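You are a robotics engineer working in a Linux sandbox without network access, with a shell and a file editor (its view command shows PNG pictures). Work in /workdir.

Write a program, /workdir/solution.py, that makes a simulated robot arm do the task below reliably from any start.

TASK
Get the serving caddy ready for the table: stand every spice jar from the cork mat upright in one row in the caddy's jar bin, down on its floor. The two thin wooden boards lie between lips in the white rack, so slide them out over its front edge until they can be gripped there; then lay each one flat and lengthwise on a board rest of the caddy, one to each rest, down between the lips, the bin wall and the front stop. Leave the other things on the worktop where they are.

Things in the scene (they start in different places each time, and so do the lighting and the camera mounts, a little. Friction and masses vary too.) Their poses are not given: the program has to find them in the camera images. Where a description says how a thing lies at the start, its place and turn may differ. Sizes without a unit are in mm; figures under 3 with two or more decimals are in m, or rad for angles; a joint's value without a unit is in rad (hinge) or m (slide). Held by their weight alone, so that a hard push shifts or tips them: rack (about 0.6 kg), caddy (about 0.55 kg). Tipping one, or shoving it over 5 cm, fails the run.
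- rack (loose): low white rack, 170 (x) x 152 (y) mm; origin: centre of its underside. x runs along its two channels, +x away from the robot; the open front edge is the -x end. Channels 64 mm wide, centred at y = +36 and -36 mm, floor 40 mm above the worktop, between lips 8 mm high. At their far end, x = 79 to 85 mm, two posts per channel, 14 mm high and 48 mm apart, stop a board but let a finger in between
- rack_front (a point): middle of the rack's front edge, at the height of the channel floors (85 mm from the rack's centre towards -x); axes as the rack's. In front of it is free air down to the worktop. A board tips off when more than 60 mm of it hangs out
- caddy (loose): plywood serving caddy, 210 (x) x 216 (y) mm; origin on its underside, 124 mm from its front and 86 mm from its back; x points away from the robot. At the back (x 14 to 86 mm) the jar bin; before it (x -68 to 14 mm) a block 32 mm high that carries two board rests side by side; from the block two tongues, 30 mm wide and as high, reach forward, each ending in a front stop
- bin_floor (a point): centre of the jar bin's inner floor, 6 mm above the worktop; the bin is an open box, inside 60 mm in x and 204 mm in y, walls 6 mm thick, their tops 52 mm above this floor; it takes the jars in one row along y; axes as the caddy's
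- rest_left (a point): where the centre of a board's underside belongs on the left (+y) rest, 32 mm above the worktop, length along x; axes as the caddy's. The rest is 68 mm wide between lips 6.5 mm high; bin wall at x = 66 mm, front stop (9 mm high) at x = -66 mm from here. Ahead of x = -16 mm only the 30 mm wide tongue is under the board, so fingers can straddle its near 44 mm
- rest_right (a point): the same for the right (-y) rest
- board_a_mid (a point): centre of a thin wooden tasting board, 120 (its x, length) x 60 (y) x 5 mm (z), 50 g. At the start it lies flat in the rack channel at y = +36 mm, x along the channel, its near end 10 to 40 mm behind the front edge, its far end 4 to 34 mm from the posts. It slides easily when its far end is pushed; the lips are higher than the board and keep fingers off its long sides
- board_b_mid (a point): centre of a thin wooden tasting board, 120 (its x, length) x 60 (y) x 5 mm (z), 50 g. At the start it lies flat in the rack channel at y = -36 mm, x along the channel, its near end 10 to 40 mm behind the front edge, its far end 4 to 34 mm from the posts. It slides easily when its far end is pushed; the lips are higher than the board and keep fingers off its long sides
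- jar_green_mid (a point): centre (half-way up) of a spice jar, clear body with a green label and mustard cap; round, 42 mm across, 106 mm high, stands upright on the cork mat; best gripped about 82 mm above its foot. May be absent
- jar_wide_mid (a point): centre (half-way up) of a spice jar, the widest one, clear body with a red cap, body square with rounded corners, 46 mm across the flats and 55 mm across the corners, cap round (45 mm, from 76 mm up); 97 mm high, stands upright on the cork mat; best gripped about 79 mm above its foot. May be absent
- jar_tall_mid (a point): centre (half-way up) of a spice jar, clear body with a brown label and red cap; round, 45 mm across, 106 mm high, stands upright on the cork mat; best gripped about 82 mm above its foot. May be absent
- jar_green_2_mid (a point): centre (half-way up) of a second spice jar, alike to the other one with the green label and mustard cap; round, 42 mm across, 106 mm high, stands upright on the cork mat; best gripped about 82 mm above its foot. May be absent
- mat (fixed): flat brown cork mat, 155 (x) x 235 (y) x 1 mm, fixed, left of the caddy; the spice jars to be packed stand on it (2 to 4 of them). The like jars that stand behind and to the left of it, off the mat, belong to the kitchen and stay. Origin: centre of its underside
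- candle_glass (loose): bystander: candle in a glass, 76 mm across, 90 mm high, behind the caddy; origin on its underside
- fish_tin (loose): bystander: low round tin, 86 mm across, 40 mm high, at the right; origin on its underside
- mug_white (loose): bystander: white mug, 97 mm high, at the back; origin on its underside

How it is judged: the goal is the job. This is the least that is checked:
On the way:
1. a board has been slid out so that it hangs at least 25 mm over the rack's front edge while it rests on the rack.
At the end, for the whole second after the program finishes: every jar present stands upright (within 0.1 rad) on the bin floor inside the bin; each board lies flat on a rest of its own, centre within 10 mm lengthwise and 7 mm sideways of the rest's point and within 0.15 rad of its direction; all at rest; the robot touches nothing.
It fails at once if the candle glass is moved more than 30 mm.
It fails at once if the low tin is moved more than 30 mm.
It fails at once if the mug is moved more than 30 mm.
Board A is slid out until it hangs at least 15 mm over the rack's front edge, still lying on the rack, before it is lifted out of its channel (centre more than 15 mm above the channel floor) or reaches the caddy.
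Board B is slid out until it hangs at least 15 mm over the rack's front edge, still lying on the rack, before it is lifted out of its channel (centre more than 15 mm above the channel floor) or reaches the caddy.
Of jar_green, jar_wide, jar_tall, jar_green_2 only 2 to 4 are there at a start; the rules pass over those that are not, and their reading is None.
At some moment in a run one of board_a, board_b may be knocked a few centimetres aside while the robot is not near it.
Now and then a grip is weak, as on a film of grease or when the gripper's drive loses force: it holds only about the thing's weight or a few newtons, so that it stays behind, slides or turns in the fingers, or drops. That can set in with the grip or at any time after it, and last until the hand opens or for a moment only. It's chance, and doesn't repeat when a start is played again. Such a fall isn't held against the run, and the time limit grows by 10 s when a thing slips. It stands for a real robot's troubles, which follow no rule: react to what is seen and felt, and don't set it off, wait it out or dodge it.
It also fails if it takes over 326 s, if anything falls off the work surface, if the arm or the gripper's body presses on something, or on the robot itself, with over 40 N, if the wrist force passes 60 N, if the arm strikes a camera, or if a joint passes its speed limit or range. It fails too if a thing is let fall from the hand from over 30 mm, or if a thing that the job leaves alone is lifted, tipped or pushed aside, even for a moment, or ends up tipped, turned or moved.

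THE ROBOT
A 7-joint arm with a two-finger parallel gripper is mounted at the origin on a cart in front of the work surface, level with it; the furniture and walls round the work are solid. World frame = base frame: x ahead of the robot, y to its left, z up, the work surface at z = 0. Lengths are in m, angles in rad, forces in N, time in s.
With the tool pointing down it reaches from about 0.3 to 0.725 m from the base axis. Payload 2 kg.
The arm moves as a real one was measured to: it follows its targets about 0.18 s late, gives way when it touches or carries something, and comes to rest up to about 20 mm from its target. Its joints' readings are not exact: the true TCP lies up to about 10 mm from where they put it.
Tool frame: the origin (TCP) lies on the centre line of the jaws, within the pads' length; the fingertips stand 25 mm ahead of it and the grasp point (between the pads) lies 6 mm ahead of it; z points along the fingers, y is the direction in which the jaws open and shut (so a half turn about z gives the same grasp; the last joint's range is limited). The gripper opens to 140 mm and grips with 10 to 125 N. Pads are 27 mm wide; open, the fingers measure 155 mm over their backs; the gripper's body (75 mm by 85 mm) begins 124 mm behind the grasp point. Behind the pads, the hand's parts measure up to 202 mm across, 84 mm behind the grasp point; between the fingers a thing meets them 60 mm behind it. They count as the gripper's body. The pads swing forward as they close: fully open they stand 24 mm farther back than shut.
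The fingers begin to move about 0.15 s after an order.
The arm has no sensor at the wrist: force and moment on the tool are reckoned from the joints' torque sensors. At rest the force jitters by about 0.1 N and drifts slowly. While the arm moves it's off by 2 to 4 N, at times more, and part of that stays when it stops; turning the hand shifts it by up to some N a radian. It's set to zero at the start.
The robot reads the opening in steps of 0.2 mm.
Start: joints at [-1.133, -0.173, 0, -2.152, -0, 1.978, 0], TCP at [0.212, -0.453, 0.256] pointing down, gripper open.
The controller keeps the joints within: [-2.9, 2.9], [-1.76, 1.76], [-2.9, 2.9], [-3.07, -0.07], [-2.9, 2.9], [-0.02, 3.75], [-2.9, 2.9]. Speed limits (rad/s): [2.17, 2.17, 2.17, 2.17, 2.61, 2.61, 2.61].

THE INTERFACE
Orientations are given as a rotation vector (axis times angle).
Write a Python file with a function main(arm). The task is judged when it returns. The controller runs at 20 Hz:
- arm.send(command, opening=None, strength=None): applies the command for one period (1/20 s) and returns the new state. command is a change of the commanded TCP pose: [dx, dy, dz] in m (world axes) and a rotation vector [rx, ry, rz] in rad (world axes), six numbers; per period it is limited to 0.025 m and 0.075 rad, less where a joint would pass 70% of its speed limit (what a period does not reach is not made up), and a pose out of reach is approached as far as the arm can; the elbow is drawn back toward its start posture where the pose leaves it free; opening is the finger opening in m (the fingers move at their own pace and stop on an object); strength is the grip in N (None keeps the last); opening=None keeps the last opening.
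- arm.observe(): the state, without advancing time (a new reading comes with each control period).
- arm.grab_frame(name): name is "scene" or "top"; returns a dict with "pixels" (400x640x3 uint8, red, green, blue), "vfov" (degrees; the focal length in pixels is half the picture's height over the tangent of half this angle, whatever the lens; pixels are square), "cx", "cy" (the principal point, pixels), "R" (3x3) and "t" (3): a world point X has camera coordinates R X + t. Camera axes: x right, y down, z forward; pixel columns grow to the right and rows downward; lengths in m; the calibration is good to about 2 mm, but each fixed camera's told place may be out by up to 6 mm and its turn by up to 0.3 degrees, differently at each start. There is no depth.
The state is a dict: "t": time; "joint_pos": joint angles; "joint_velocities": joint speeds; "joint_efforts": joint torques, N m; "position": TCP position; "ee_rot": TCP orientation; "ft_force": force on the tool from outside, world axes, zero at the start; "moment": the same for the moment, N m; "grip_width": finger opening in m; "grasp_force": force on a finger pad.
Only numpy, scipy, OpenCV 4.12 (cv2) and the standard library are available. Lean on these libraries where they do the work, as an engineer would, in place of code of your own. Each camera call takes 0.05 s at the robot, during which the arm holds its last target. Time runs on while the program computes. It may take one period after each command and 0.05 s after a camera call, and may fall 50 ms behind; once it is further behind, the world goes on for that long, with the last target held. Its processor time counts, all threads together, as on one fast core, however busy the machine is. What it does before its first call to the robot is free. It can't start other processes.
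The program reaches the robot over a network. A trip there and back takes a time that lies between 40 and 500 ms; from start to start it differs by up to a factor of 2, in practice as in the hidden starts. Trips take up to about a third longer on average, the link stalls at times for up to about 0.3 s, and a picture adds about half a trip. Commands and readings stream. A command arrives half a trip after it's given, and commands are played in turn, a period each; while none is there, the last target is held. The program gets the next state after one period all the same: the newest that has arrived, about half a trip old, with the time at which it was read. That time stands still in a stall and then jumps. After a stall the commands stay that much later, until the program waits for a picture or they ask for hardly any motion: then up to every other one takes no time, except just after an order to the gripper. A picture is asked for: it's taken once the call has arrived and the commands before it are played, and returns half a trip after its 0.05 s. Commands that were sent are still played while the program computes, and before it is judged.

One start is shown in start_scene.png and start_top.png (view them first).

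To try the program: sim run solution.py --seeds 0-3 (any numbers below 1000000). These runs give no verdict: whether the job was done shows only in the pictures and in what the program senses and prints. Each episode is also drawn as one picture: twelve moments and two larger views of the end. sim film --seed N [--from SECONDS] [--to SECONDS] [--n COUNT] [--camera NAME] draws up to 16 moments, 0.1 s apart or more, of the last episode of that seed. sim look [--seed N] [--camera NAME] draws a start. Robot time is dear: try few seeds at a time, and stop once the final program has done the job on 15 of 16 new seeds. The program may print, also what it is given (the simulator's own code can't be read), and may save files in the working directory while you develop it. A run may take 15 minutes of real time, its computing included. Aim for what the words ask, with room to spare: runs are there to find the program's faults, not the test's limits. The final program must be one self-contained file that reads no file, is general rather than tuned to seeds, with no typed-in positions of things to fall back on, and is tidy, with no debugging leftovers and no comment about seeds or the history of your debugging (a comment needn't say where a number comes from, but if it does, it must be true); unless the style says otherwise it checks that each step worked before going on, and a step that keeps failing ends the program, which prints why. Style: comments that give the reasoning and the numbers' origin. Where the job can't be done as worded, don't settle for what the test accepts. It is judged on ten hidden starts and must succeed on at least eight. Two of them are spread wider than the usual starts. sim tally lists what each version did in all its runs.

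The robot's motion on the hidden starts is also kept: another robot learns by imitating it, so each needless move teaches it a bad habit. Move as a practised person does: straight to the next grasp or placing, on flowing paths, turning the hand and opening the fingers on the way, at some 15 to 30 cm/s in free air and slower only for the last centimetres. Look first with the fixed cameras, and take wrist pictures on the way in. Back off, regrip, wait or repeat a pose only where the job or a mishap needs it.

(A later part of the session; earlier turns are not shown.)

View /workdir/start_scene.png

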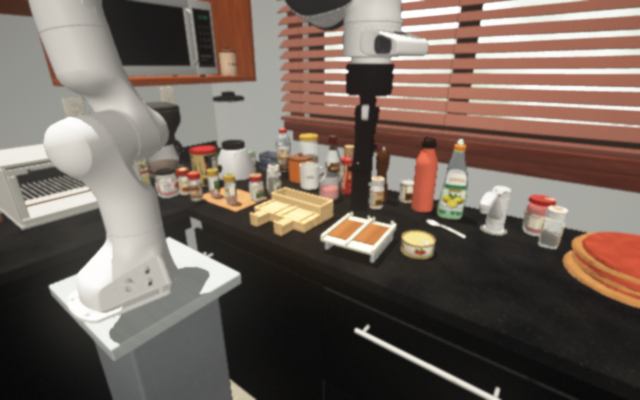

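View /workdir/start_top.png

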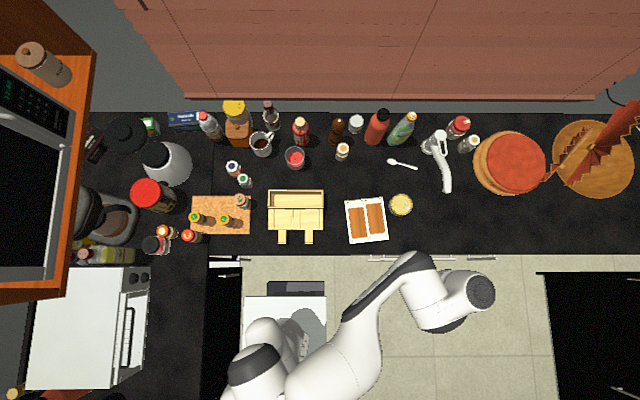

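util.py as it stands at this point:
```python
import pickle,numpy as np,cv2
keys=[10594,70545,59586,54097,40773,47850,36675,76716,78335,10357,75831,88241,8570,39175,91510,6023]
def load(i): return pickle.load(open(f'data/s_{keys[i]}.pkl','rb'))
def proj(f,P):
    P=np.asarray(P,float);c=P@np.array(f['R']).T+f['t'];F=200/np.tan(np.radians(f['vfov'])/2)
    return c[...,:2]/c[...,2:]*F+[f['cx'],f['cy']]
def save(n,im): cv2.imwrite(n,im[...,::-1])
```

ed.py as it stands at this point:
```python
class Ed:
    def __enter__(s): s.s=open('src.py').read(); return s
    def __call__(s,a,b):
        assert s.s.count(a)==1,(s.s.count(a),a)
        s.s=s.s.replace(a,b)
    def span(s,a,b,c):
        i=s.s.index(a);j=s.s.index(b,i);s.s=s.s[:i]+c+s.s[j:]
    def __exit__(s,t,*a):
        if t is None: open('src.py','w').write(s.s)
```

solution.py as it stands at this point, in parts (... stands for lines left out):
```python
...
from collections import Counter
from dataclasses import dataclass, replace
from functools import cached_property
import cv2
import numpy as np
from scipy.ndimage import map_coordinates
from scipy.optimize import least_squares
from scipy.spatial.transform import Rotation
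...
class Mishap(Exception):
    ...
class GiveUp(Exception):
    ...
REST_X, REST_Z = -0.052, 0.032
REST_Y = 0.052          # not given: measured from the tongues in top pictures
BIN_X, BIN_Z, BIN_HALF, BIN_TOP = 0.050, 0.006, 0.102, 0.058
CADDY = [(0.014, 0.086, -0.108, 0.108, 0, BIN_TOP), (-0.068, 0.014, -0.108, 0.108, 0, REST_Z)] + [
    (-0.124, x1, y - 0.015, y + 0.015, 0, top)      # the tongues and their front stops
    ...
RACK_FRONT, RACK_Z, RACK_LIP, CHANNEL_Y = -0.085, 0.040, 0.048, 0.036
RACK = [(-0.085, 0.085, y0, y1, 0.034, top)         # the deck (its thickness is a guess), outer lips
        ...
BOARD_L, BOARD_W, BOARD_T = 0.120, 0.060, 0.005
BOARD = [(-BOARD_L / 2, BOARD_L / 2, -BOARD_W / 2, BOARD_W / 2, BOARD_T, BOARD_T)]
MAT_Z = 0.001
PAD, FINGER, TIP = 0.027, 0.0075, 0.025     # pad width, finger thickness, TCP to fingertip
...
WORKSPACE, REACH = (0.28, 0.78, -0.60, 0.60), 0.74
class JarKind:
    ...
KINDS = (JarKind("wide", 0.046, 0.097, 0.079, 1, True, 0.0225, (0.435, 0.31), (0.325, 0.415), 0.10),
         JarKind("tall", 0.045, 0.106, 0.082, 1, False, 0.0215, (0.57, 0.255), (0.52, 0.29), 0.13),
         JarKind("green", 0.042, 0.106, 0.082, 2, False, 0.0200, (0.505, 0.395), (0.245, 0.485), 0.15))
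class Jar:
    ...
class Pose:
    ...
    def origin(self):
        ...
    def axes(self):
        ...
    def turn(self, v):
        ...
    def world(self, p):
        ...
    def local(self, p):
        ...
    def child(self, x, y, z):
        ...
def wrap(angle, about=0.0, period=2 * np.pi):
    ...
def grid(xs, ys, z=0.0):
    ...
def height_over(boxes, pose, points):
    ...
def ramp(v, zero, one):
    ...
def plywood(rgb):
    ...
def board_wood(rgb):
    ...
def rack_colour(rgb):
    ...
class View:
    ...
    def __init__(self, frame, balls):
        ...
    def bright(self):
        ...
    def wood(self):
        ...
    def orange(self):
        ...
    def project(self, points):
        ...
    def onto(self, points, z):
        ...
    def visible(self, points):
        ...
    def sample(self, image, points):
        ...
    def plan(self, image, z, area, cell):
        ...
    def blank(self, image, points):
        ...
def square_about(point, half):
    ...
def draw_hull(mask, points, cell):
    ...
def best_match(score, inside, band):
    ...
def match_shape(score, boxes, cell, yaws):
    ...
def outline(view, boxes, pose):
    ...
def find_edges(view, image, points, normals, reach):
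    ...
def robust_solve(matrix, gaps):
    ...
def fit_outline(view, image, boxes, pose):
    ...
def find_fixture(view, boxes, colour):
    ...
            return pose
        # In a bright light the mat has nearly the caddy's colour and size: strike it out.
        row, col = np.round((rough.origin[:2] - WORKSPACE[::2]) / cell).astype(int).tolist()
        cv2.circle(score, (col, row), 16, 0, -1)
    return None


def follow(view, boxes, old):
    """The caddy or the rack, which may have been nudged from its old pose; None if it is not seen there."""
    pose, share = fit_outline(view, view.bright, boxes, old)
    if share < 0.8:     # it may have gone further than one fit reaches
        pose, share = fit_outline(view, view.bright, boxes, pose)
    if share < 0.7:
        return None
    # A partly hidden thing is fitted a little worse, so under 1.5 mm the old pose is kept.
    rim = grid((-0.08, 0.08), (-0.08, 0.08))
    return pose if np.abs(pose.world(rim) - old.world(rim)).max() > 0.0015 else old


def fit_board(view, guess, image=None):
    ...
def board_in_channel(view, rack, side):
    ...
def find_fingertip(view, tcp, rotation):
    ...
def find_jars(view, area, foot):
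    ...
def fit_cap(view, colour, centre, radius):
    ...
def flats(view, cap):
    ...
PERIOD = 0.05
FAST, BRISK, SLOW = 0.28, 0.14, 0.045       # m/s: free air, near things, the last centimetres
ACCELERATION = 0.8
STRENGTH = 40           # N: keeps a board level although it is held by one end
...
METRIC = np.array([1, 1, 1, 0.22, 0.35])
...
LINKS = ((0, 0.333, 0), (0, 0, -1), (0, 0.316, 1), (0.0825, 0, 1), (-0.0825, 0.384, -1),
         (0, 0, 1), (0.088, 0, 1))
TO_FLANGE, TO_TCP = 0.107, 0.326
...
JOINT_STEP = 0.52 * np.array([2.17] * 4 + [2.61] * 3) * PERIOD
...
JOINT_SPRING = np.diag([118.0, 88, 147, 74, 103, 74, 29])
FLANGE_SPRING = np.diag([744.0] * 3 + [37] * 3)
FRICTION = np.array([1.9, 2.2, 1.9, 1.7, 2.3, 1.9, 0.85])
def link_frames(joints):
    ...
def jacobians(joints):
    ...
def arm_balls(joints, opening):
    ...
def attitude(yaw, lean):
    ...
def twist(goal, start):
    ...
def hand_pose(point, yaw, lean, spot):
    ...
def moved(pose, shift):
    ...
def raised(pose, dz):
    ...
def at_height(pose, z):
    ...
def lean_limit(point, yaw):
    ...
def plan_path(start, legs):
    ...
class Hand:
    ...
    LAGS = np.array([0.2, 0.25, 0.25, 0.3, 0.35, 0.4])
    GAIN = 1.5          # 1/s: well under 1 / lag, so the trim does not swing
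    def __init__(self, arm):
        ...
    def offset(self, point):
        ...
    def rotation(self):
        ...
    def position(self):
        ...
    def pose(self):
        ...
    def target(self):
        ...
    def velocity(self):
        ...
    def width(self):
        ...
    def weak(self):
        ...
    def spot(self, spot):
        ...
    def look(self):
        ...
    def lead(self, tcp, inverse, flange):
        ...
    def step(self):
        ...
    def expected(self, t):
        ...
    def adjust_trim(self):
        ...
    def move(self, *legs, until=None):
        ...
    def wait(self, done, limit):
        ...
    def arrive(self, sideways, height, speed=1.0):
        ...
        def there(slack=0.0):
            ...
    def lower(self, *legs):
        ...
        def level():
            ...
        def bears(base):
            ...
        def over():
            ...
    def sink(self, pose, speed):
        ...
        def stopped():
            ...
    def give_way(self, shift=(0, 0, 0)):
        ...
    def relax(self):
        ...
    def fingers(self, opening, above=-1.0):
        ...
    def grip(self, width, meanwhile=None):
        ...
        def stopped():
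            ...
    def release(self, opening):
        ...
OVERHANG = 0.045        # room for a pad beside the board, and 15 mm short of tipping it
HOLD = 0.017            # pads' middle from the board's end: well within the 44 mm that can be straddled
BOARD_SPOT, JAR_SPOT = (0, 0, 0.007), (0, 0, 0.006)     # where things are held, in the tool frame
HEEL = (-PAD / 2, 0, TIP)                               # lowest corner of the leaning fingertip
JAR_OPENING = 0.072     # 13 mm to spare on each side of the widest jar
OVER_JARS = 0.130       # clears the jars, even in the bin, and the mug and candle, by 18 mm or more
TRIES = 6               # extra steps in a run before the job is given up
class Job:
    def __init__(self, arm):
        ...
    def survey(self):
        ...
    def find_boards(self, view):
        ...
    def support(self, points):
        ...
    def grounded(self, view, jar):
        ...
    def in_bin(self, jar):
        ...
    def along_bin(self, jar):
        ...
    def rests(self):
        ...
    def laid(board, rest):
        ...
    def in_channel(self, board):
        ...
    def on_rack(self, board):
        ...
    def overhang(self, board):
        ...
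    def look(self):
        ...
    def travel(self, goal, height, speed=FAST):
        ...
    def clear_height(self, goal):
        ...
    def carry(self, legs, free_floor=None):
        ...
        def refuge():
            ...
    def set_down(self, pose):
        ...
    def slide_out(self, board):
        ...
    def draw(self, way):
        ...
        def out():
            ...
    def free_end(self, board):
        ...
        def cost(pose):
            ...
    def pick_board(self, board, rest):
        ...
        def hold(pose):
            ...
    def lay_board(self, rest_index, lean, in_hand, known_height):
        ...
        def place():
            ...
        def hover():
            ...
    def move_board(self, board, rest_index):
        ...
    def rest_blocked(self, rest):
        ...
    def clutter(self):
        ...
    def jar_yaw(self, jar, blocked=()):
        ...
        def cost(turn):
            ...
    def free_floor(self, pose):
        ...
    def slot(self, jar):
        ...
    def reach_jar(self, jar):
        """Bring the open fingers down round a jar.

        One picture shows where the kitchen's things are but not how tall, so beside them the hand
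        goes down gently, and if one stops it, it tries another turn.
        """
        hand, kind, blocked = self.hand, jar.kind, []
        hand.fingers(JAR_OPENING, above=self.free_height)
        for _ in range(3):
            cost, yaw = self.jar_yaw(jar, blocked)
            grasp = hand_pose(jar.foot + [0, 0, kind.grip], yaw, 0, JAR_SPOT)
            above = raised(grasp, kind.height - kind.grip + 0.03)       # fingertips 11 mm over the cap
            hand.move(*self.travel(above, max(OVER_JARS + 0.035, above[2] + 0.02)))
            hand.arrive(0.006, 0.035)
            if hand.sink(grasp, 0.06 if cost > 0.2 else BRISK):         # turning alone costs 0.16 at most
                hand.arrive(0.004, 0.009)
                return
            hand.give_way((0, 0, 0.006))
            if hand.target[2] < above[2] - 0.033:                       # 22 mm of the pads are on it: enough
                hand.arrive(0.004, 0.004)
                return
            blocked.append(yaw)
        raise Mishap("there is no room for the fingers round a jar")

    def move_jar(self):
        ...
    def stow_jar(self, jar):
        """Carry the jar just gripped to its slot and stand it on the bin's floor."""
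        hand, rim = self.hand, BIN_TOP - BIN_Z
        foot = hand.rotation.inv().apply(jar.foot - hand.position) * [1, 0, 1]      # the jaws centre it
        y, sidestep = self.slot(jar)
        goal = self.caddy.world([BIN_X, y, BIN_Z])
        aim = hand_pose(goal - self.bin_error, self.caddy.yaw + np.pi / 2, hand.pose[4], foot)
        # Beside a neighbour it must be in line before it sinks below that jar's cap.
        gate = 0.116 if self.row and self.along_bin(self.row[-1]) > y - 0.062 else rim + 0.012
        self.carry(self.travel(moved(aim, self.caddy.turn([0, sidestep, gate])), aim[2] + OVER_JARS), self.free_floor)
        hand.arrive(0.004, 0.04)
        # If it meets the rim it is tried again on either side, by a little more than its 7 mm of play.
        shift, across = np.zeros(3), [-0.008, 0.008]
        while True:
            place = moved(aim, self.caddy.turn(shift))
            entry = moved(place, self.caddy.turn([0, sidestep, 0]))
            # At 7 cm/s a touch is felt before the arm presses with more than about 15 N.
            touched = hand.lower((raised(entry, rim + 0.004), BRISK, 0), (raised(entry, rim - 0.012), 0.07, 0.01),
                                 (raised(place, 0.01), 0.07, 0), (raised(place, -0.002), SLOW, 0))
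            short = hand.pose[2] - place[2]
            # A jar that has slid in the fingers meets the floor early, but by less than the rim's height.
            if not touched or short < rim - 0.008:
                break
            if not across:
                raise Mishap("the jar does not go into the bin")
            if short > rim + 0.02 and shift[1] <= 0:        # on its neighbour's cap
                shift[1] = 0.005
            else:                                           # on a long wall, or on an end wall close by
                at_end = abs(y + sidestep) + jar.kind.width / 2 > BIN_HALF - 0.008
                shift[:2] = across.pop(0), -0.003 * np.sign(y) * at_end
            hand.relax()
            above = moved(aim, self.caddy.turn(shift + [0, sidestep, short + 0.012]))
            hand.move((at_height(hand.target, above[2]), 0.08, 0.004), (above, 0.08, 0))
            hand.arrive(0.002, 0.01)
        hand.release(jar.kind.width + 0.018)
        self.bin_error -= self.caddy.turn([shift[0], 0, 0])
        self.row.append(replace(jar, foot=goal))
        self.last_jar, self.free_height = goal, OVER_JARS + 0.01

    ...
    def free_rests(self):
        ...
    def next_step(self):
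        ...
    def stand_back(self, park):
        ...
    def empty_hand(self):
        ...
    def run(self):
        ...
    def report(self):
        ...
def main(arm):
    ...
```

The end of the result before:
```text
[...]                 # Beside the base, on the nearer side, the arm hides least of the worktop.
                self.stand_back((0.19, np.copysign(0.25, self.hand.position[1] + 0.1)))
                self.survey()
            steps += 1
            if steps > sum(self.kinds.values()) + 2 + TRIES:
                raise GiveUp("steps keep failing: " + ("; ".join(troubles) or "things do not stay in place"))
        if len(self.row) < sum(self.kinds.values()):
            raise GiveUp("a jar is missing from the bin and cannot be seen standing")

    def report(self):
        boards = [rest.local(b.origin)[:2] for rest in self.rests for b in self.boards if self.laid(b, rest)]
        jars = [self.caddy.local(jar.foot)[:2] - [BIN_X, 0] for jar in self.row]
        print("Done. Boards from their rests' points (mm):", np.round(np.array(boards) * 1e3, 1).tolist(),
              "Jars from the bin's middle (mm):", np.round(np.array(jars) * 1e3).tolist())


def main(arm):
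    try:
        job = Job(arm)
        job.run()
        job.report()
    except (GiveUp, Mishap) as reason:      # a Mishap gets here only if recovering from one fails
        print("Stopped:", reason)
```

```bash
cd /workdir; sed -i 's/presses with more than about 15 N\./presses with 20 N./' src.py; grep -v '#D' src.py > solution.py; sim run solution.py --seeds 600-607 | grep -v -e drawn -e printed:
```

```text
seed 600: ran (65.54 s, 0.35 s of it while the program computed)
  peaks (forces smoothed over 0.04 s; joint_speed as a share of its limit): {'wrist_N': 11.73, 'joint_speed': 0.53}
    8.8 s: the grip went weak
    27.8 s: the grip went weak
    Done. Boards from their rests' points (mm): [[-3.5, -1.6], [-0.3, 0.4]] Jars from the bin's middle (mm): [[-2.0, -43.0], [-3.0, 47.0]]
seed 601: ran (44.78 s, 0.16 s of it while the program computed)
  peaks (forces smoothed over 0.04 s; joint_speed as a share of its limit): {'wrist_N': 9.01, 'joint_speed': 0.48}
    Done. Boards from their rests' points (mm): [[3.3, -4.2], [-2.0, 0.9]] Jars from the bin's middle (mm): [[-1.0, -40.0], [-0.0, 42.0]]
seed 602: ran (64.58 s, 0.32 s of it while the program computed)
  peaks (forces smoothed over 0.04 s; joint_speed as a share of its limit): {'wrist_N': 8.95, 'joint_speed': 0.63}
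    8.5 s: the grip went weak
    35.8 s: the grip went weak
    Done. Boards from their rests' points (mm): [[-2.0, -1.6], [-0.2, -1.5]] Jars from the bin's middle (mm): [[-2.0, -61.0], [0.0, 2.0], [-2.0, 67.0]]
seed 603: ran (63.81 s, 0.3 s of it while the program computed)
  peaks (forces smoothed over 0.04 s; joint_speed as a share of its limit): {'wrist_N': 9.02, 'joint_speed': 0.56}
    27.8 s: the grip went weak
    Done. Boards from their rests' points (mm): [[-1.0, -1.9], [-2.1, 0.7]] Jars from the bin's middle (mm): [[-2.0, -76.0], [1.0, -26.0], [-0.0, 22.0], [-2.0, 72.0]]
seed 604: ran (50.03 s, 0.21 s of it while the program computed)
  peaks (forces smoothed over 0.04 s; joint_speed as a share of its limit): {'wrist_N': 7.88, 'joint_speed': 0.58}
    36.8 s: the grip went weak
    Done. Boards from their rests' points (mm): [[-8.0, 2.9], [1.5, 2.6]] Jars from the bin's middle (mm): [[-1.0, -44.0], [0.0, 40.0]]
seed 605: ran (61.49 s, 0.2 s of it while the program computed)
  peaks (forces smoothed over 0.04 s; joint_speed as a share of its limit): {'wrist_N': 8.38, 'joint_speed': 0.5}
    Done. Boards from their rests' points (mm): [[2.8, -0.7], [1.5, 0.3]] Jars from the bin's middle (mm): [[-3.0, -74.0], [0.0, -26.0], [-1.0, 23.0], [-0.0, 78.0]]
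seed 606: ran (1.5 s)
  peaks (forces smoothed over 0.04 s; joint_speed as a share of its limit): {'wrist_N': 0.06, 'joint_speed': 0.0}
    Stopped: the caddy or the rack cannot be made out
seed 607: ran (69.62 s, 0.38 s of it while the program computed)
  peaks (forces smoothed over 0.04 s; joint_speed as a share of its limit): {'wrist_N': 8.18, 'joint_speed': 0.49}
    8.5 s: the grip went weak
    41.3 s: the grip went weak
    Done. Boards from their rests' points (mm): [[-2.2, -1.2], [-2.5, 0.0]] Jars from the bin's middle (mm): [[-2.0, -76.0], [2.0, -28.0], [-4.0, 21.0], [-2.0, 77.0]]
8 run
```

```bash
cd /workdir; cat src.py rec.py > dev.py; sim run dev.py --seeds 606 | grep KEY; cat > c6.py <<'EOF'
import pickle,glob,os,numpy as np,sys
from src import *
from util import save
def V(p): return View(p[1],arm_balls(p[2]['joint_pos'],p[2]['grip_width'])+[-.008,0,-.005,0])
fn=sorted(glob.glob('data/r_*.pkl'),key=os.path.getmtime)[-1]
_,pics=pickle.load(open(fn,'rb'));v=V(pics[0])
for boxes,col in ((CADDY,plywood),(RACK,rack_colour)):
  score = col(v.plan(v.rgb, RACK_Z, WORKSPACE, .005))
  rough=match_shape(score,boxes,.005,np.arange(-0.6, 0.61, 0.1));print(rough,fit_outline(v,v.bright,boxes,rough),find_fixture(v,boxes,col))
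c=lambda im:cv2.resize(im[130:290,160:460],None,fx=3,fy=3,interpolation=cv2.INTER_CUBIC)
g=lambda m:np.dstack([m*255]*3)
save('pics/a.png',np.clip(np.vstack([np.hstack([c(v.rgb),c(g(v.bright))]),np.hstack([c(g(plywood(v.rgb))),c(g(rack_colour(v.rgb)))])]),0,255).astype(np.uint8))
EOF
python c6.py
```

View /workdir/pics/a.png

```text
    KEY 7374
Pose(x=np.float64(0.49), y=np.float64(-0.039999999999999925), yaw=np.float64(0.09999999999999987), z=0.0) (Pose(x=np.float64(0.4883351147287171), y=np.float64(-0.03959336919420925), yaw=np.float64(0.08093771423646781), z=0.0), np.float64(0.9528301886792453)) Pose(x=np.float64(0.4883351147287171), y=np.float64(-0.03959336919420925), yaw=np.float64(0.08093771423646781), z=0.0)
Pose(x=np.float64(0.545), y=np.float64(-0.26999999999999996), yaw=np.float64(-1.1102230246251565e-16), z=0.0) (Pose(x=np.float64(0.5459883990750539), y=np.float64(-0.26623113850123), yaw=np.float64(-0.014337931321429295), z=0.0), np.float64(0.7935483870967742)) None
```

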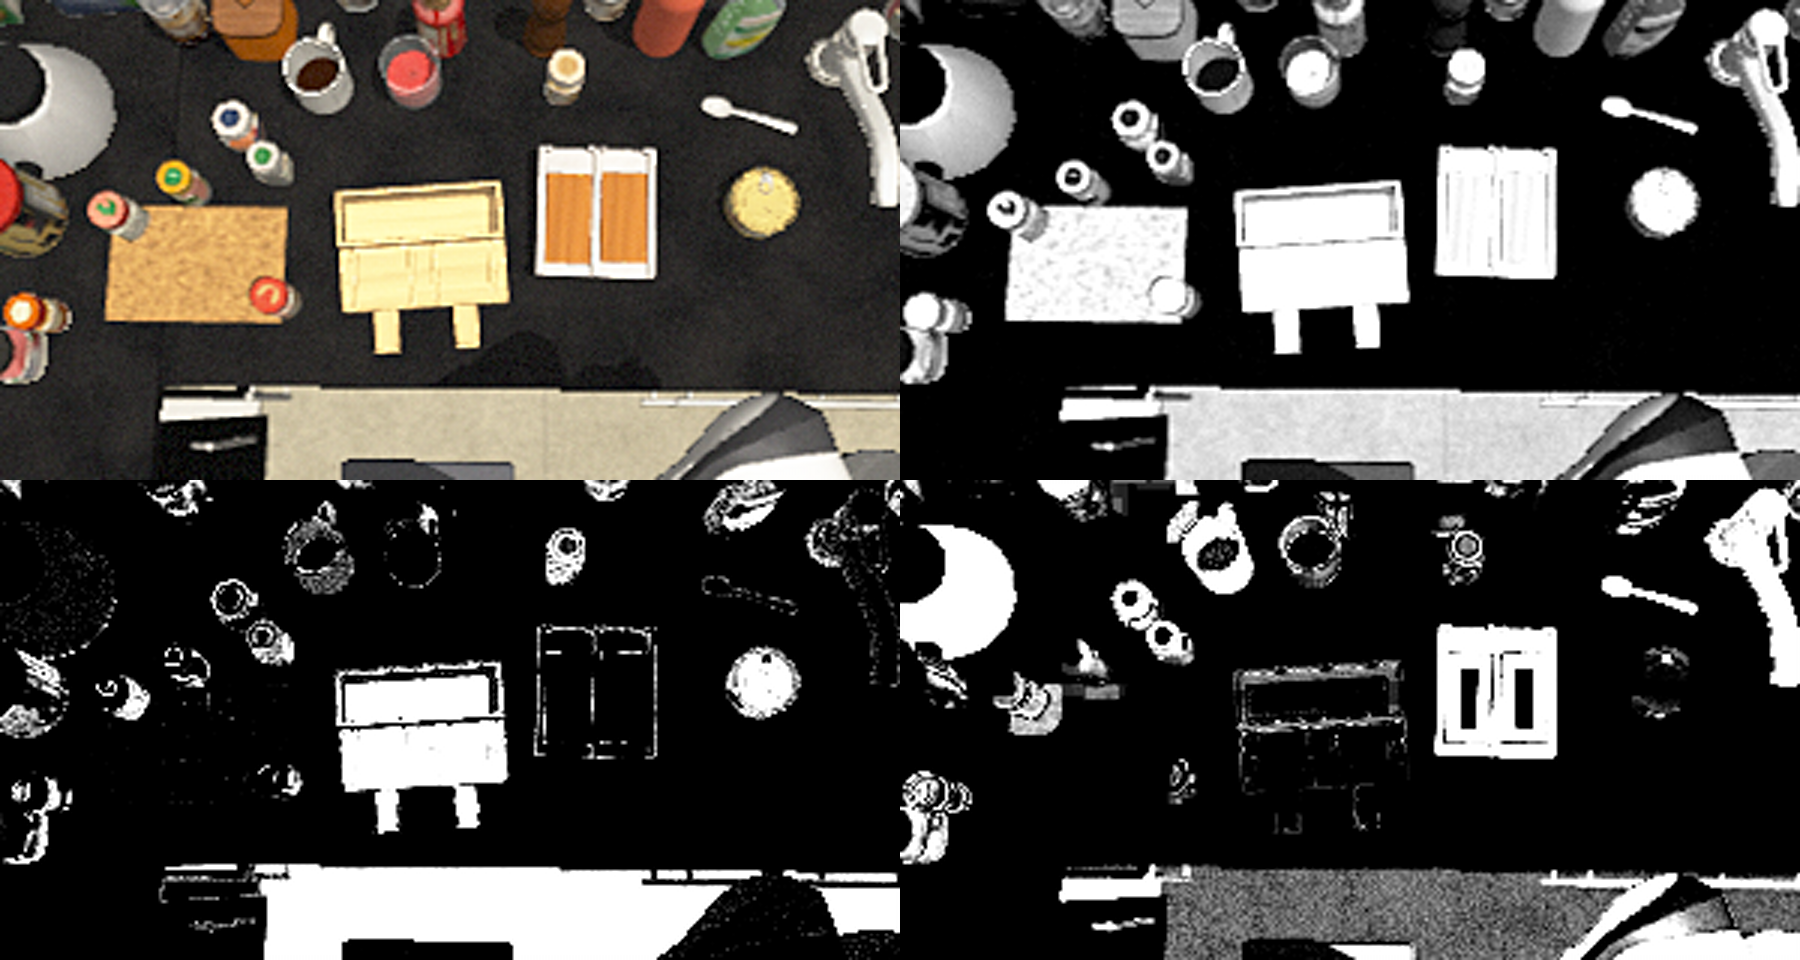

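```bash
cd /workdir; mkdir -p starts; cat > cap2.py <<'EOF'
import pickle
def main(arm):
    f=arm.grab_frame('top'); k=int(abs(f['t'][0])*1e7)%100000
    pickle.dump(('top',f,arm.observe()),open(f'starts/{k}.pkl','wb')); print('KEY',k)
EOF
sim run cap2.py --seeds 1000-1047 | grep -c KEY; cat > c7.py <<'EOF'
import pickle,glob,os,numpy as np,sys
from src import *
def V(p): return View(p[1],arm_balls(p[2]['joint_pos'],p[2]['grip_width'])+[-.008,0,-.005,0])
def frames():
  for fn in sorted(glob.glob('starts/*.pkl'),key=os.path.getmtime): yield fn,pickle.load(open(fn,'rb'))
  for fn in sorted(glob.glob('data/r_*.pkl'),key=os.path.getmtime): yield fn,pickle.load(open(fn,'rb'))[1][0]
if __name__=='__main__':
 S=[]
 for fn,p in frames():
  v=V(p);o=[]
  for boxes,col in ((CADDY,plywood),(RACK,rack_colour)):
    score = col(v.plan(v.rgb, RACK_Z, WORKSPACE, .005))
    for _ in range(2):
      rough=match_shape(score,boxes,.005,np.arange(-0.6, 0.61, 0.1));o.append(fit_outline(v,v.bright,boxes,rough)[1])
      row, c = np.round((rough.origin[:2] - WORKSPACE[::2]) / .005).astype(int).tolist(); cv2.circle(score, (c, row), 16, 0, -1)
  S.append(o)
 S=np.array(S);np.set_printoptions(precision=2,linewidth=200)
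 for k in range(4): print(np.sort(S[:,k]))
EOF
python c7.py
```

```text
48
[0.28 0.52 0.54 0.65 0.86 0.95 0.95 0.95 0.95 0.95 0.95 0.96 0.96 0.96 0.96 0.96 0.97 0.97 0.97 0.97 0.97 0.98 0.98 0.98 0.98 0.98 0.98 0.98 0.98 0.98 0.98 0.98 0.99 0.99 0.99 0.99 0.99 0.99 0.99
 0.99 0.99 0.99 0.99 0.99 0.99 0.99 0.99 0.99 0.99 0.99 0.99 1.   1.   1.   1.   1.   1.   1.   1.   1.   1.   1.   1.   1.   1.   1.   1.   1.   1.   1.   1.   1.   1.   1.  ]
[0.   0.   0.   0.08 0.1  0.11 0.13 0.15 0.21 0.22 0.42 0.42 0.47 0.53 0.95 0.95 0.95 0.95 0.95 0.95 0.96 0.96 0.96 0.96 0.96 0.97 0.97 0.98 0.98 0.98 0.98 0.98 0.98 0.98 0.98 0.98 0.98 0.98 0.98
 0.99 0.99 0.99 0.99 0.99 0.99 0.99 0.99 0.99 0.99 0.99 0.99 0.99 0.99 0.99 1.   1.   1.   1.   1.   1.   1.   1.   1.   1.   1.   1.   1.   1.   1.   1.   1.   1.   1.   1.  ]
[0.79 0.89 0.9  0.9  0.93 0.94 0.94 0.95 0.95 0.96 0.96 0.96 0.96 0.96 0.96 0.96 0.96 0.96 0.96 0.96 0.96 0.96 0.96 0.97 0.97 0.97 0.97 0.97 0.97 0.97 0.97 0.97 0.97 0.97 0.97 0.97 0.97 0.97 0.97
 0.97 0.97 0.97 0.98 0.98 0.98 0.98 0.98 0.98 0.98 0.98 0.98 0.98 0.98 0.98 0.98 0.98 0.98 0.98 0.99 0.99 0.99 0.99 0.99 0.99 0.99 0.99 0.99 1.   1.   1.   1.   1.   1.   1.  ]
[0.15 0.15 0.15 0.15 0.16 0.16 0.16 0.17 0.18 0.18 0.2  0.2  0.2  0.21 0.21 0.21 0.22 0.22 0.22 0.22 0.22 0.23 0.23 0.23 0.23 0.24 0.24 0.24 0.25 0.25 0.25 0.25 0.25 0.25 0.25 0.26 0.26 0.26 0.26
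 0.26 0.26 0.26 0.26 0.27 0.27 0.27 0.27 0.27 0.27 0.27 0.27 0.27 0.27 0.27 0.28 0.28 0.28 0.28 0.28 0.28 0.29 0.29 0.29 0.29 0.29 0.29 0.29 0.3  0.31 0.31 0.31 0.31 0.32 0.36]
```

```bash
cd /workdir; python - <<'EOF'
from ed import Ed
with Ed() as r:
    r.span('''    for _ in range(2):
        rough = match_shape(score, boxes''','''def follow(''','''    fits = []
    for _ in range(3):
        rough = match_shape(score, boxes, cell, np.arange(-0.6, 0.61, 0.1))
        fits.append(fit_outline(view, view.bright, boxes, rough))
        if fits[-1][1] > 0.85:
            break
        # In a bright light the mat has nearly the caddy's colour and size: strike it out and look on.
        row, col = np.round((rough.origin[:2] - WORKSPACE[::2]) / cell).astype(int).tolist()
        cv2.circle(score, (col, row), 16, 0, -1)
    pose, share = max(fits, key=lambda fit: fit[1])
    return pose if share > 0.7 else None    # in sample pictures: 0.79 or more if right, 0.65 at most if wrong


''')
EOF
cat > c8.py <<'EOF'
from c7 import *
import src,time
from util import save
src.log=lambda *a:None
class A:
  def __init__(s,p): s.p=p
  def observe(s): return s.p[2]
  def grab_frame(s,n): return s.p[1]
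ims=[]
for fn,p in frames():
  t=time.process_time()
  try: j=Job(A(p))
  except GiveUp as e: print(fn,'FAIL',e); continue
  t=time.process_time()-t
  v=j.view
  print(fn[-9:],'%.2f'%t,np.round([j.caddy.x,j.caddy.y,j.caddy.yaw,j.rack.x,j.rack.y,j.rack.yaw],2),[j.in_channel(b) for b in j.boards],[int(j.rest_blocked(r)) for r in j.rests],[(x.kind.name[0],*x.foot[:2].round(2).tolist(),round(float(j.jar_yaw(x)[0]),1)) for x in j.jars])
  if fn.startswith('starts'):
    im=cv2.resize(p[1]['pixels'],None,fx=2,fy=2,interpolation=cv2.INTER_CUBIC)
    for x in j.jars: cv2.circle(im,tuple((v.project(x.foot+[0,0,x.kind.height])*2+.5).round().astype(int).tolist()),18,dict(w=(255,0,255),t=(255,0,0),g=(0,255,0))[x.kind.name[0]],1)
    ims.append(im[300:550,290:590])
for k in (0,1): save(f'pics/m{k}.png',np.vstack([np.hstack(ims[i:i+6]) for i in range(24*k,24*k+24,6)]))
EOF
python c8.py
```

View /workdir/pics/m0.png

View /workdir/pics/m1.png

```text
88013.pkl 0.38 [ 0.5  -0.09 -0.17  0.44 -0.38  0.14] [1, -1] [0, 0] [('w', 0.56, 0.36, 0.4), ('t', 0.41, 0.25, 0.0), ('g', 0.4, 0.18, 0.0), ('g', 0.5, 0.2, 0.0)]
36161.pkl 0.37 [ 0.48  0.    0.03  0.51 -0.21  0.06] [1, -1] [0, 0] [('w', 0.48, 0.21, 0.1), ('g', 0.38, 0.33, 0.0)]
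35769.pkl 0.38 [ 0.49 -0.01  0.1   0.54 -0.36 -0.12] [1, -1] [0, 0] [('w', 0.52, 0.22, 0.1), ('t', 0.41, 0.18, 0.0), ('g', 0.44, 0.37, 0.0), ('g', 0.43, 0.25, 0.0)]
starts/20835.pkl FAIL the caddy or the rack cannot be made out
86117.pkl 0.36 [ 0.47 -0.08  0.02  0.47 -0.33 -0.05] [1, -1] [0, 0] [('w', 0.44, 0.21, 0.0), ('t', 0.51, 0.13, 0.1), ('g', 0.41, 0.35, 0.0), ('g', 0.36, 0.24, 0.1)]
77586.pkl 0.38 [ 0.54  0.   -0.05  0.51 -0.37 -0.1 ] [1, -1] [0, 0] [('w', 0.5, 0.18, 0.1), ('t', 0.49, 0.33, 0.1), ('g', 0.42, 0.33, 0.1), ('g', 0.54, 0.24, 0.0)]
s/931.pkl 0.37 [ 0.5  -0.04 -0.01  0.43 -0.3   0.05] [1, -1] [0, 0] [('w', 0.46, 0.38, 0.1), ('t', 0.51, 0.22, 0.0), ('g', 0.42, 0.28, 0.0), ('g', 0.48, 0.15, 0.1)]
95022.pkl 0.38 [ 0.48  0.04  0.13  0.55 -0.21 -0.11] [1, -1] [0, 0] [('w', 0.41, 0.21, 0.0), ('g', 0.56, 0.36, 0.3), ('g', 0.39, 0.29, 0.0)]
/5984.pkl 0.34 [ 0.5  -0.01  0.13  0.54 -0.22  0.14] [1, -1] [0, 0] [('t', 0.54, 0.22, 0.0), ('g', 0.56, 0.36, 0.2)]
83607.pkl 0.36 [ 0.48 -0.08  0.    0.53 -0.31 -0.08] [1, -1] [0, 0] [('w', 0.43, 0.35, 0.1), ('t', 0.52, 0.18, 0.1)]
66714.pkl 0.40 [ 0.5  -0.05  0.02  0.56 -0.29  0.19] [1, -1] [0, 0] [('w', 0.48, 0.26, 0.1), ('g', 0.57, 0.24, 0.0), ('g', 0.44, 0.17, 0.0)]
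62716.pkl 0.46 [ 0.57 -0.04 -0.15  0.56 -0.36 -0.04] [1, -1] [1, 0] [('w', 0.42, 0.1, 0.0), ('g', 0.5, 0.36, 0.1)]
54712.pkl 0.42 [ 0.56 -0.07  0.02  0.49 -0.41 -0.03] [1, -1] [0, 0] [('w', 0.41, 0.37, 0.1), ('t', 0.36, 0.22, 0.1), ('g', 0.5, 0.15, 0.1), ('g', 0.44, 0.28, 0.0)]
58982.pkl 0.37 [ 0.6  -0.11 -0.15  0.48 -0.36  0.14] [1, -1] [0, 0] [('t', 0.59, 0.36, 0.3), ('g', 0.59, 0.26, 0.0), ('g', 0.47, 0.27, 0.0)]
77440.pkl 0.40 [ 0.48 -0.08  0.06  0.49 -0.31  0.2 ] [1, -1] [0, 0] [('t', 0.4, 0.26, 0.0), ('g', 0.58, 0.25, 0.0)]
/8335.pkl 0.50 [ 0.49 -0.08 -0.15  0.49 -0.42  0.07] [1, -1] [0, 0] [('w', 0.47, 0.37, 0.0), ('g', 0.4, 0.27, 0.0), ('g', 0.54, 0.32, 0.0)]
27675.pkl 0.49 [ 0.51 -0.11  0.04  0.45 -0.36  0.12] [1, -1] [0, 0] [('g', 0.43, 0.1, 0.0), ('g', 0.57, 0.38, 0.5)]
17759.pkl 0.54 [ 0.48 -0.03 -0.01  0.54 -0.33  0.04] [1, -1] [0, 0] [('w', 0.33, 0.35, 0.1), ('t', 0.48, 0.14, 0.0), ('g', 0.53, 0.36, 0.2), ('g', 0.51, 0.25, 0.0)]
78307.pkl 0.45 [ 0.54 -0.05  0.07  0.53 -0.27 -0.06] [1, -1] [0, 0] [('w', 0.38, 0.18, 0.5), ('t', 0.5, 0.37, 0.1), ('g', 0.42, 0.21, 0.1)]
/5924.pkl 0.38 [ 0.56 -0.08 -0.17  0.46 -0.33  0.13] [1, -1] [0, 0] [('w', 0.52, 0.21, 0.1), ('t', 0.51, 0.12, 0.0), ('g', 0.52, 0.39, 0.2), ('g', 0.62, 0.3, 0.0)]
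56998.pkl 0.34 [ 0.51 -0.   -0.17  0.56 -0.29  0.14] [1, -1] [0, 0] [('t', 0.51, 0.36, 0.1), ('g', 0.49, 0.25, 0.0)]
56203.pkl 0.40 [ 0.55 -0.07  0.03  0.46 -0.42 -0.15] [1, -1] [0, 0] [('w', 0.51, 0.22, 0.1), ('g', 0.41, 0.15, 0.0), ('g', 0.43, 0.24, 0.0)]
33042.pkl 0.43 [ 0.48  0.   -0.05  0.43 -0.28  0.06] [1, -1] [1, 0] [('w', 0.44, 0.36, 0.0), ('t', 0.41, 0.16, 0.0), ('g', 0.5, 0.25, 0.0), ('g', 0.57, 0.39, 0.6)]
93105.pkl 0.40 [ 0.5  -0.04 -0.09  0.56 -0.31  0.1 ] [1, -1] [0, 0] [('t', 0.52, 0.21, 0.1), ('g', 0.6, 0.32, 0.1), ('g', 0.36, 0.33, 0.0)]
23769.pkl 0.42 [ 0.51 -0.01  0.13  0.45 -0.4   0.16] [1, -1] [0, 0] [('w', 0.53, 0.37, 0.3), ('t', 0.48, 0.26, 0.0), ('g', 0.38, 0.21, 0.0)]
21321.pkl 0.44 [ 0.48 -0.09 -0.2   0.46 -0.41 -0.09] [1, -1] [0, 0] [('w', 0.4, 0.21, 0.0), ('g', 0.42, 0.12, 0.0)]
97888.pkl 0.46 [ 0.55 -0.02 -0.14  0.43 -0.31 -0.19] [1, -1] [0, 0] [('t', 0.47, 0.39, 0.1), ('g', 0.42, 0.18, 0.0), ('g', 0.51, 0.26, 0.0)]
10611.pkl 0.38 [ 0.49 -0.04 -0.16  0.51 -0.37 -0.2 ] [1, -1] [0, 0] [('t', 0.37, 0.31, 0.0), ('g', 0.42, 0.21, 0.0), ('g', 0.5, 0.21, 0.0)]
50540.pkl 0.40 [ 0.55 -0.07 -0.02  0.46 -0.32 -0.13] [1, -1] [0, 0] [('t', 0.47, 0.11, 0.0), ('g', 0.54, 0.34, 0.1)]
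33390.pkl 0.40 [ 0.48 -0.05 -0.1   0.54 -0.4  -0.12] [1, -1] [0, 0] [('w', 0.52, 0.14, 0.1), ('t', 0.39, 0.18, 0.0), ('g', 0.52, 0.38, 0.2)]
39174.pkl 0.39 [ 0.49 -0.05  0.08  0.49 -0.33 -0.12] [1, -1] [0, 0] [('w', 0.5, 0.3, 0.1), ('t', 0.41, 0.22, 0.1), ('g', 0.48, 0.22, 0.1)]
52312.pkl 0.34 [ 0.47 -0.06 -0.08  0.56 -0.37  0.07] [1, -1] [0, 0] [('w', 0.48, 0.4, 0.2), ('t', 0.43, 0.17, 0.0)]
28895.pkl 0.45 [ 0.56 -0.   -0.1   0.53 -0.24  0.09] [1, -1] [0, 0] [('w', 0.41, 0.27, 0.1), ('t', 0.44, 0.2, 0.0), ('g', 0.53, 0.25, 0.0), ('g', 0.51, 0.34, 0.0)]
74751.pkl 0.44 [ 0.54 -0.04  0.03  0.48 -0.32 -0.06] [1, -1] [0, 0] [('w', 0.52, 0.19, 0.1), ('g', 0.33, 0.36, 0.0), ('g', 0.48, 0.27, 0.0)]
35084.pkl 0.44 [ 0.56 -0.1  -0.14  0.51 -0.36  0.17] [1, -1] [0, 0] [('w', 0.46, 0.26, 0.1), ('t', 0.52, 0.2, 0.0), ('g', 0.51, 0.34, 0.0), ('g', 0.5, 0.11, 0.0)]
68119.pkl 0.45 [ 0.49  0.   -0.01  0.54 -0.32  0.17] [1, -1] [0, 0] [('g', 0.5, 0.26, 0.1), ('g', 0.42, 0.28, 0.1)]
/7458.pkl 0.42 [ 0.47  0.09  0.12  0.51 -0.18 -0.18] [1, -1] [0, 0] [('w', 0.45, 0.27, 0.0), ('g', 0.33, 0.36, 0.0)]
s/289.pkl 0.54 [ 0.5  -0.04 -0.16  0.48 -0.4  -0.05] [1, -1] [0, 0] [('w', 0.42, 0.32, 0.1), ('t', 0.51, 0.13, 0.1), ('g', 0.43, 0.17, 0.0)]
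22115.pkl 0.54 [ 0.47  0.04  0.17  0.55 -0.22 -0.05] [1, -1] [0, 0] [('w', 0.54, 0.34, 0.3), ('t', 0.41, 0.36, 0.0), ('g', 0.38, 0.21, 0.0), ('g', 0.52, 0.25, 0.0)]
70230.pkl 0.42 [ 0.52 -0.12 -0.03  0.47 -0.36 -0.12] [1, -1] [0, 0] [('w', 0.44, 0.14, 0.0), ('t', 0.52, 0.16, 0.1), ('g', 0.5, 0.38, 0.1)]
/6378.pkl 0.50 [ 0.5  -0.01 -0.04  0.56 -0.39  0.08] [1, -1] [1, 0] [('w', 0.36, 0.24, 0.1), ('t', 0.36, 0.36, 0.0), ('g', 0.5, 0.4, 0.1), ('g', 0.43, 0.15, 0.0)]
21169.pkl 0.51 [ 0.52 -0.13  0.08  0.44 -0.36 -0.02] [1, -1] [0, 0] [('w', 0.41, 0.17, 0.1), ('t', 0.46, 0.11, 0.0), ('g', 0.58, 0.35, 0.3)]
85148.pkl 0.55 [ 0.52 -0.08  0.04  0.43 -0.37  0.1 ] [1, -1] [0, 0] [('w', 0.56, 0.24, 0.1), ('t', 0.4, 0.35, 0.0), ('g', 0.4, 0.26, 0.0), ('g', 0.5, 0.39, 0.2)]
43914.pkl 0.56 [ 0.55 -0.06 -0.15  0.44 -0.36 -0.04] [1, -1] [0, 0] [('w', 0.52, 0.35, 0.1), ('t', 0.53, 0.11, 0.0), ('g', 0.43, 0.29, 0.0), ('g', 0.56, 0.27, 0.0)]
83482.pkl 0.52 [ 0.51 -0.04  0.05  0.43 -0.39  0.17] [1, -1] [0, 0] [('g', 0.5, 0.38, 0.1), ('g', 0.47, 0.26, 0.0)]
66995.pkl 0.51 [ 0.48  0.02 -0.16  0.51 -0.23  0.02] [1, -1] [0, 0] [('w', 0.35, 0.39, 0.3), ('g', 0.45, 0.38, 0.0), ('g', 0.53, 0.2, 0.1)]
27981.pkl 0.46 [ 0.5  -0.08  0.15  0.55 -0.32 -0.01] [1, -1] [0, 0] [('w', 0.42, 0.31, 0.0), ('t', 0.39, 0.22, 0.0), ('g', 0.5, 0.14, 0.1), ('g', 0.51, 0.33, 0.1)]
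93758.pkl 0.41 [ 0.47 -0.02  0.08  0.44 -0.23  0.04] [1, -1] [0, 0] [('t', 0.41, 0.22, 0.0), ('g', 0.46, 0.33, 0.0), ('g', 0.48, 0.19, 0.0)]
70545.pkl 0.55 [ 0.53 -0.02  0.14  0.52 -0.28  0.12] [1, -1] [0, 0] [('w', 0.55, 0.27, 0.1), ('t', 0.38, 0.27, 0.1), ('g', 0.49, 0.38, 0.1), ('g', 0.45, 0.26, 0.1)]
54097.pkl 0.48 [ 0.48 -0.07 -0.14  0.55 -0.39  0.03] [1, -1] [0, 0] [('w', 0.37, 0.26, 0.0), ('t', 0.41, 0.14, 0.0), ('g', 0.47, 0.36, 0.0), ('g', 0.53, 0.21, 0.1)]
59586.pkl 0.53 [ 0.53 -0.01 -0.18  0.51 -0.38 -0.16] [1, -1] [1, 0] [('w', 0.4, 0.15, 0.0), ('t', 0.45, 0.23, 0.0), ('g', 0.5, 0.39, 0.1), ('g', 0.45, 0.3, 0.0)]
40773.pkl 0.51 [ 0.54  0.   -0.14  0.55 -0.22 -0.17] [1, -1] [0, 0] [('t', 0.5, 0.19, 0.0), ('g', 0.41, 0.24, 0.0), ('g', 0.5, 0.35, 0.0)]
47850.pkl 0.49 [ 0.56 -0.02 -0.19  0.48 -0.3  -0.09] [1, -1] [0, 0] [('t', 0.5, 0.22, 0.0), ('g', 0.37, 0.22, 0.0), ('g', 0.61, 0.34, 0.2)]
36675.pkl 0.52 [ 0.49 -0.05 -0.07  0.44 -0.31 -0.05] [1, -1] [0, 0] [('w', 0.43, 0.27, 0.1), ('t', 0.4, 0.15, 0.0), ('g', 0.4, 0.35, 0.0), ('g', 0.5, 0.14, 0.1)]
10357.pkl 0.46 [ 0.5   0.06  0.16  0.48 -0.24  0.11] [1, -1] [0, 0] [('t', 0.53, 0.26, 0.1), ('g', 0.48, 0.22, 0.1)]
75831.pkl 0.51 [ 0.53 -0.07  0.13  0.52 -0.41 -0.14] [1, -1] [0, 0] [('w', 0.52, 0.37, 0.1), ('t', 0.5, 0.1, 0.1), ('g', 0.42, 0.26, 0.0)]
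_8570.pkl 0.57 [ 0.5  -0.03 -0.16  0.49 -0.25 -0.13] [1, -1] [0, 0] [('w', 0.51, 0.27, 0.0), ('t', 0.42, 0.32, 0.0), ('g', 0.52, 0.37, 0.1), ('g', 0.39, 0.22, 0.0)]
39175.pkl 0.54 [ 0.54 -0.04 -0.2   0.49 -0.3  -0.1 ] [1, -1] [0, 0] [('w', 0.51, 0.21, 0.0), ('t', 0.49, 0.35, 0.0), ('g', 0.39, 0.21, 0.0)]
_6023.pkl 0.57 [ 0.49 -0.01 -0.07  0.45 -0.23 -0.18] [1, -1] [0, 0] [('t', 0.5, 0.39, 0.1), ('g', 0.44, 0.23, 0.0)]
91510.pkl 0.58 [ 0.54 -0.01  0.09  0.44 -0.24  0.15] [1, -1] [0, 0] [('w', 0.58, 0.27, 0.1), ('t', 0.41, 0.2, 0.0), ('g', 0.41, 0.36, 0.0), ('g', 0.47, 0.26, 0.0)]
76716.pkl 0.47 [ 0.5  -0.09  0.13  0.5  -0.36 -0.11] [1, -1] [0, 0] [('t', 0.36, 0.23, 0.1), ('g', 0.46, 0.19, 0.0)]
78335.pkl 0.40 [ 0.51 -0.05 -0.05  0.58 -0.34  0.11] [1, -1] [0, 0] [('g', 0.33, 0.31, 0.0), ('g', 0.48, 0.19, 0.0)]
88241.pkl 0.46 [ 0.49 -0.1  -0.15  0.49 -0.37 -0.19] [1, -1] [0, 0] [('t', 0.51, 0.35, 0.1), ('g', 0.46, 0.16, 0.0)]
47512.pkl 0.39 [ 0.48 -0.05 -0.06  0.52 -0.3   0.03] [1, -1] [0, 0] [('w', 0.51, 0.34, 0.1), ('t', 0.38, 0.37, 0.1)]
63012.pkl 0.45 [ 0.55 -0.05  0.03  0.44 -0.3  -0.08] [1, -1] [0, 0] [('w', 0.42, 0.19, 0.1), ('t', 0.42, 0.38, 0.1), ('g', 0.56, 0.25, 0.0), ('g', 0.37, 0.27, 0.0)]
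59875.pkl 0.48 [ 0.48 -0.04  0.06  0.52 -0.31  0.14] [1, -1] [0, 0] [('w', 0.51, 0.2, 0.1), ('t', 0.51, 0.36, 0.1), ('g', 0.58, 0.35, 0.3)]
54131.pkl 0.44 [ 0.52 -0.08  0.17  0.56 -0.37 -0.18] [1, -1] [0, 0] [('w', 0.51, 0.37, 0.2), ('t', 0.4, 0.1, 0.0), ('g', 0.38, 0.24, 0.0), ('g', 0.46, 0.3, 0.0)]
62121.pkl 0.49 [ 0.49 -0.03  0.14  0.43 -0.33  0.08] [1, -1] [0, 0] [('g', 0.33, 0.35, 0.0), ('g', 0.57, 0.39, 0.5)]
35617.pkl 0.53 [ 0.53 -0.01 -0.18  0.57 -0.27  0.17] [1, -1] [1, 0] [('w', 0.41, 0.13, 0.0), ('t', 0.39, 0.29, 0.0), ('g', 0.46, 0.34, 0.0), ('g', 0.51, 0.19, 0.1)]
46707.pkl 0.52 [ 0.54 -0.03  0.11  0.5  -0.35  0.19] [1, -1] [0, 0] [('w', 0.45, 0.14, 0.0), ('t', 0.36, 0.26, 0.1), ('g', 0.49, 0.34, 0.0), ('g', 0.53, 0.27, 0.0)]
_3305.pkl 0.58 [ 0.55 -0.06  0.07  0.51 -0.38  0.01] [1, -1] [0, 0] [('w', 0.36, 0.26, 0.1), ('t', 0.51, 0.23, 0.0), ('g', 0.51, 0.37, 0.1)]
96963.pkl 0.52 [ 0.57 -0.12 -0.07  0.48 -0.36  0.2 ] [1, -1] [0, 0] [('w', 0.45, 0.16, 0.1), ('t', 0.57, 0.39, 0.4)]
92011.pkl 0.51 [ 0.49 -0.03  0.17  0.42 -0.37 -0.02] [1, -1] [0, 0] [('w', 0.51, 0.2, 0.0), ('t', 0.41, 0.37, 0.0)]
_7374.pkl 0.58 [ 0.49 -0.04  0.08  0.55 -0.27 -0.01] [1, -1] [0, 0] [('w', 0.53, 0.36, 0.1), ('t', 0.42, 0.14, 0.0), ('g', 0.57, 0.27, 0.0)]
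Traceback (most recent call last):
  File "/workdir/c8.py", line 21, in <module>
    for k in (0,1): save(f'pics/m{k}.png',np.vstack([np.hstack(ims[i:i+6]) for i in range(24*k,24*k+24,6)]))
                                          ~~~~~~~~~^^^^^^^^^^^^^^^^^^^^^^^^^^^^^^^^^^^^^^^^^^^^^^^^^^^^^^^^
ValueError: all the input array dimensions except for the concatenation axis must match exactly, but along dimension 1, the array at index 0 has size 1800 and the array at index 3 has size 1500
```

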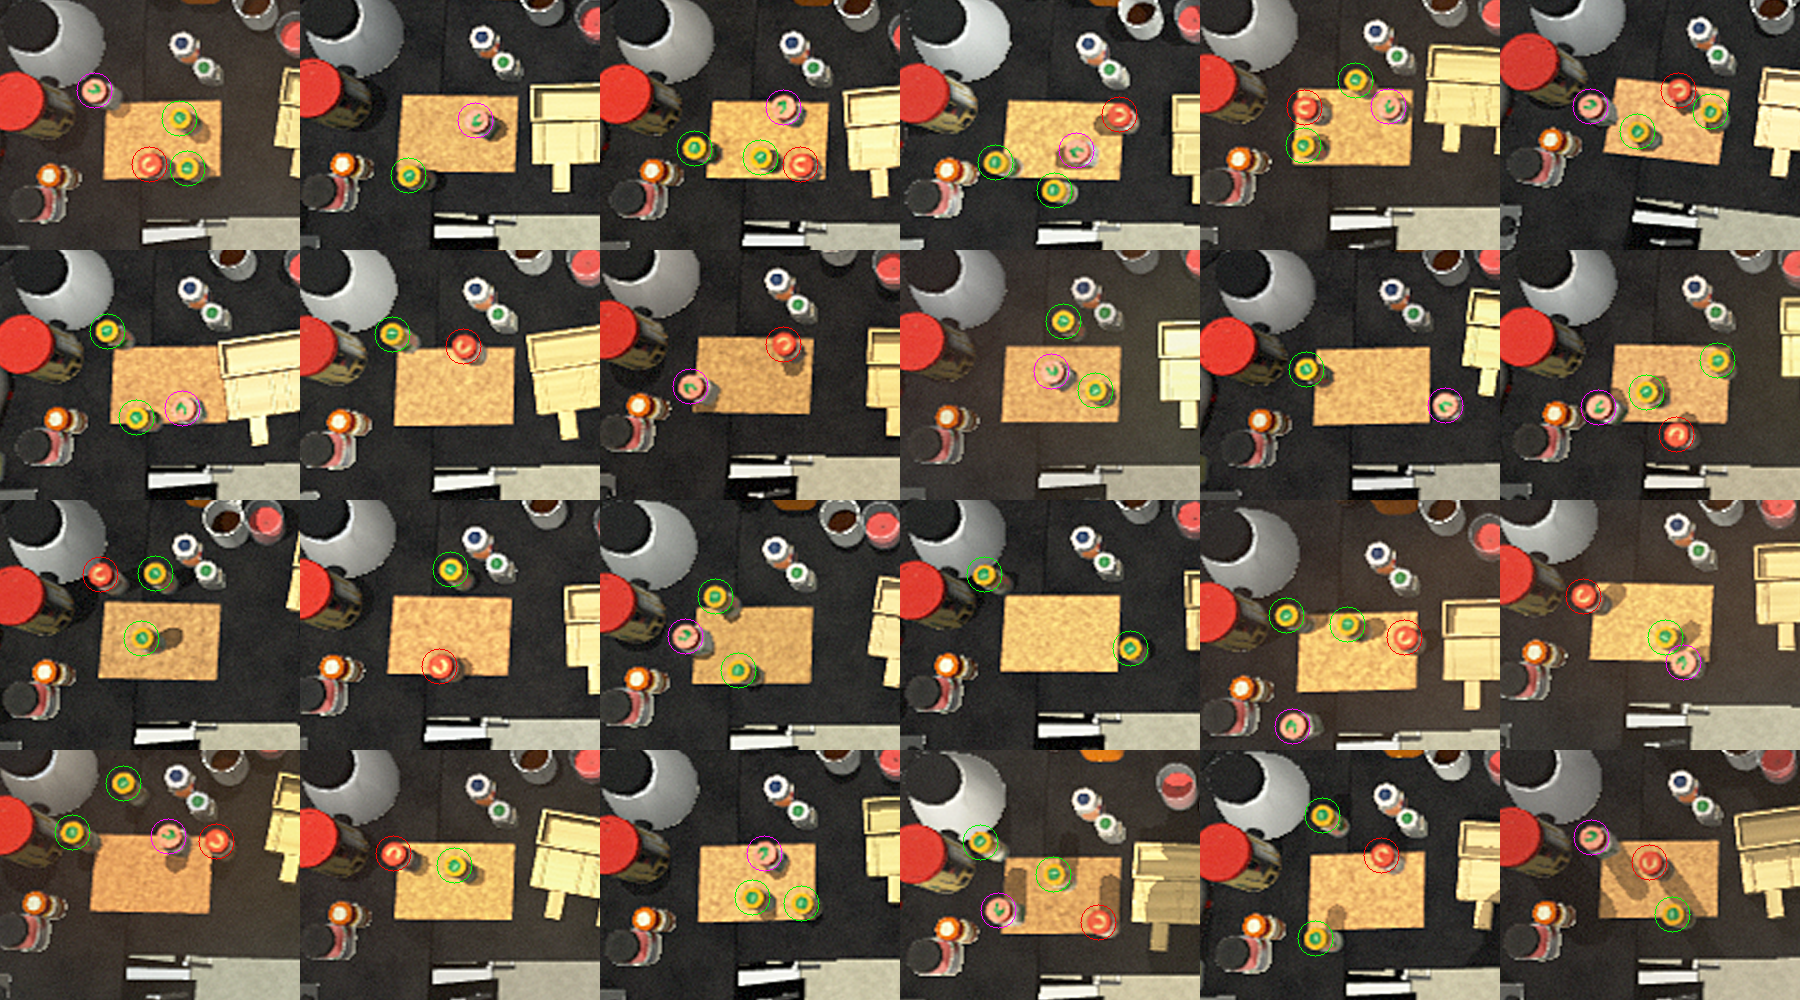

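```text
The path /workdir/pics/m1.png does not exist. Please provide a valid path.
```

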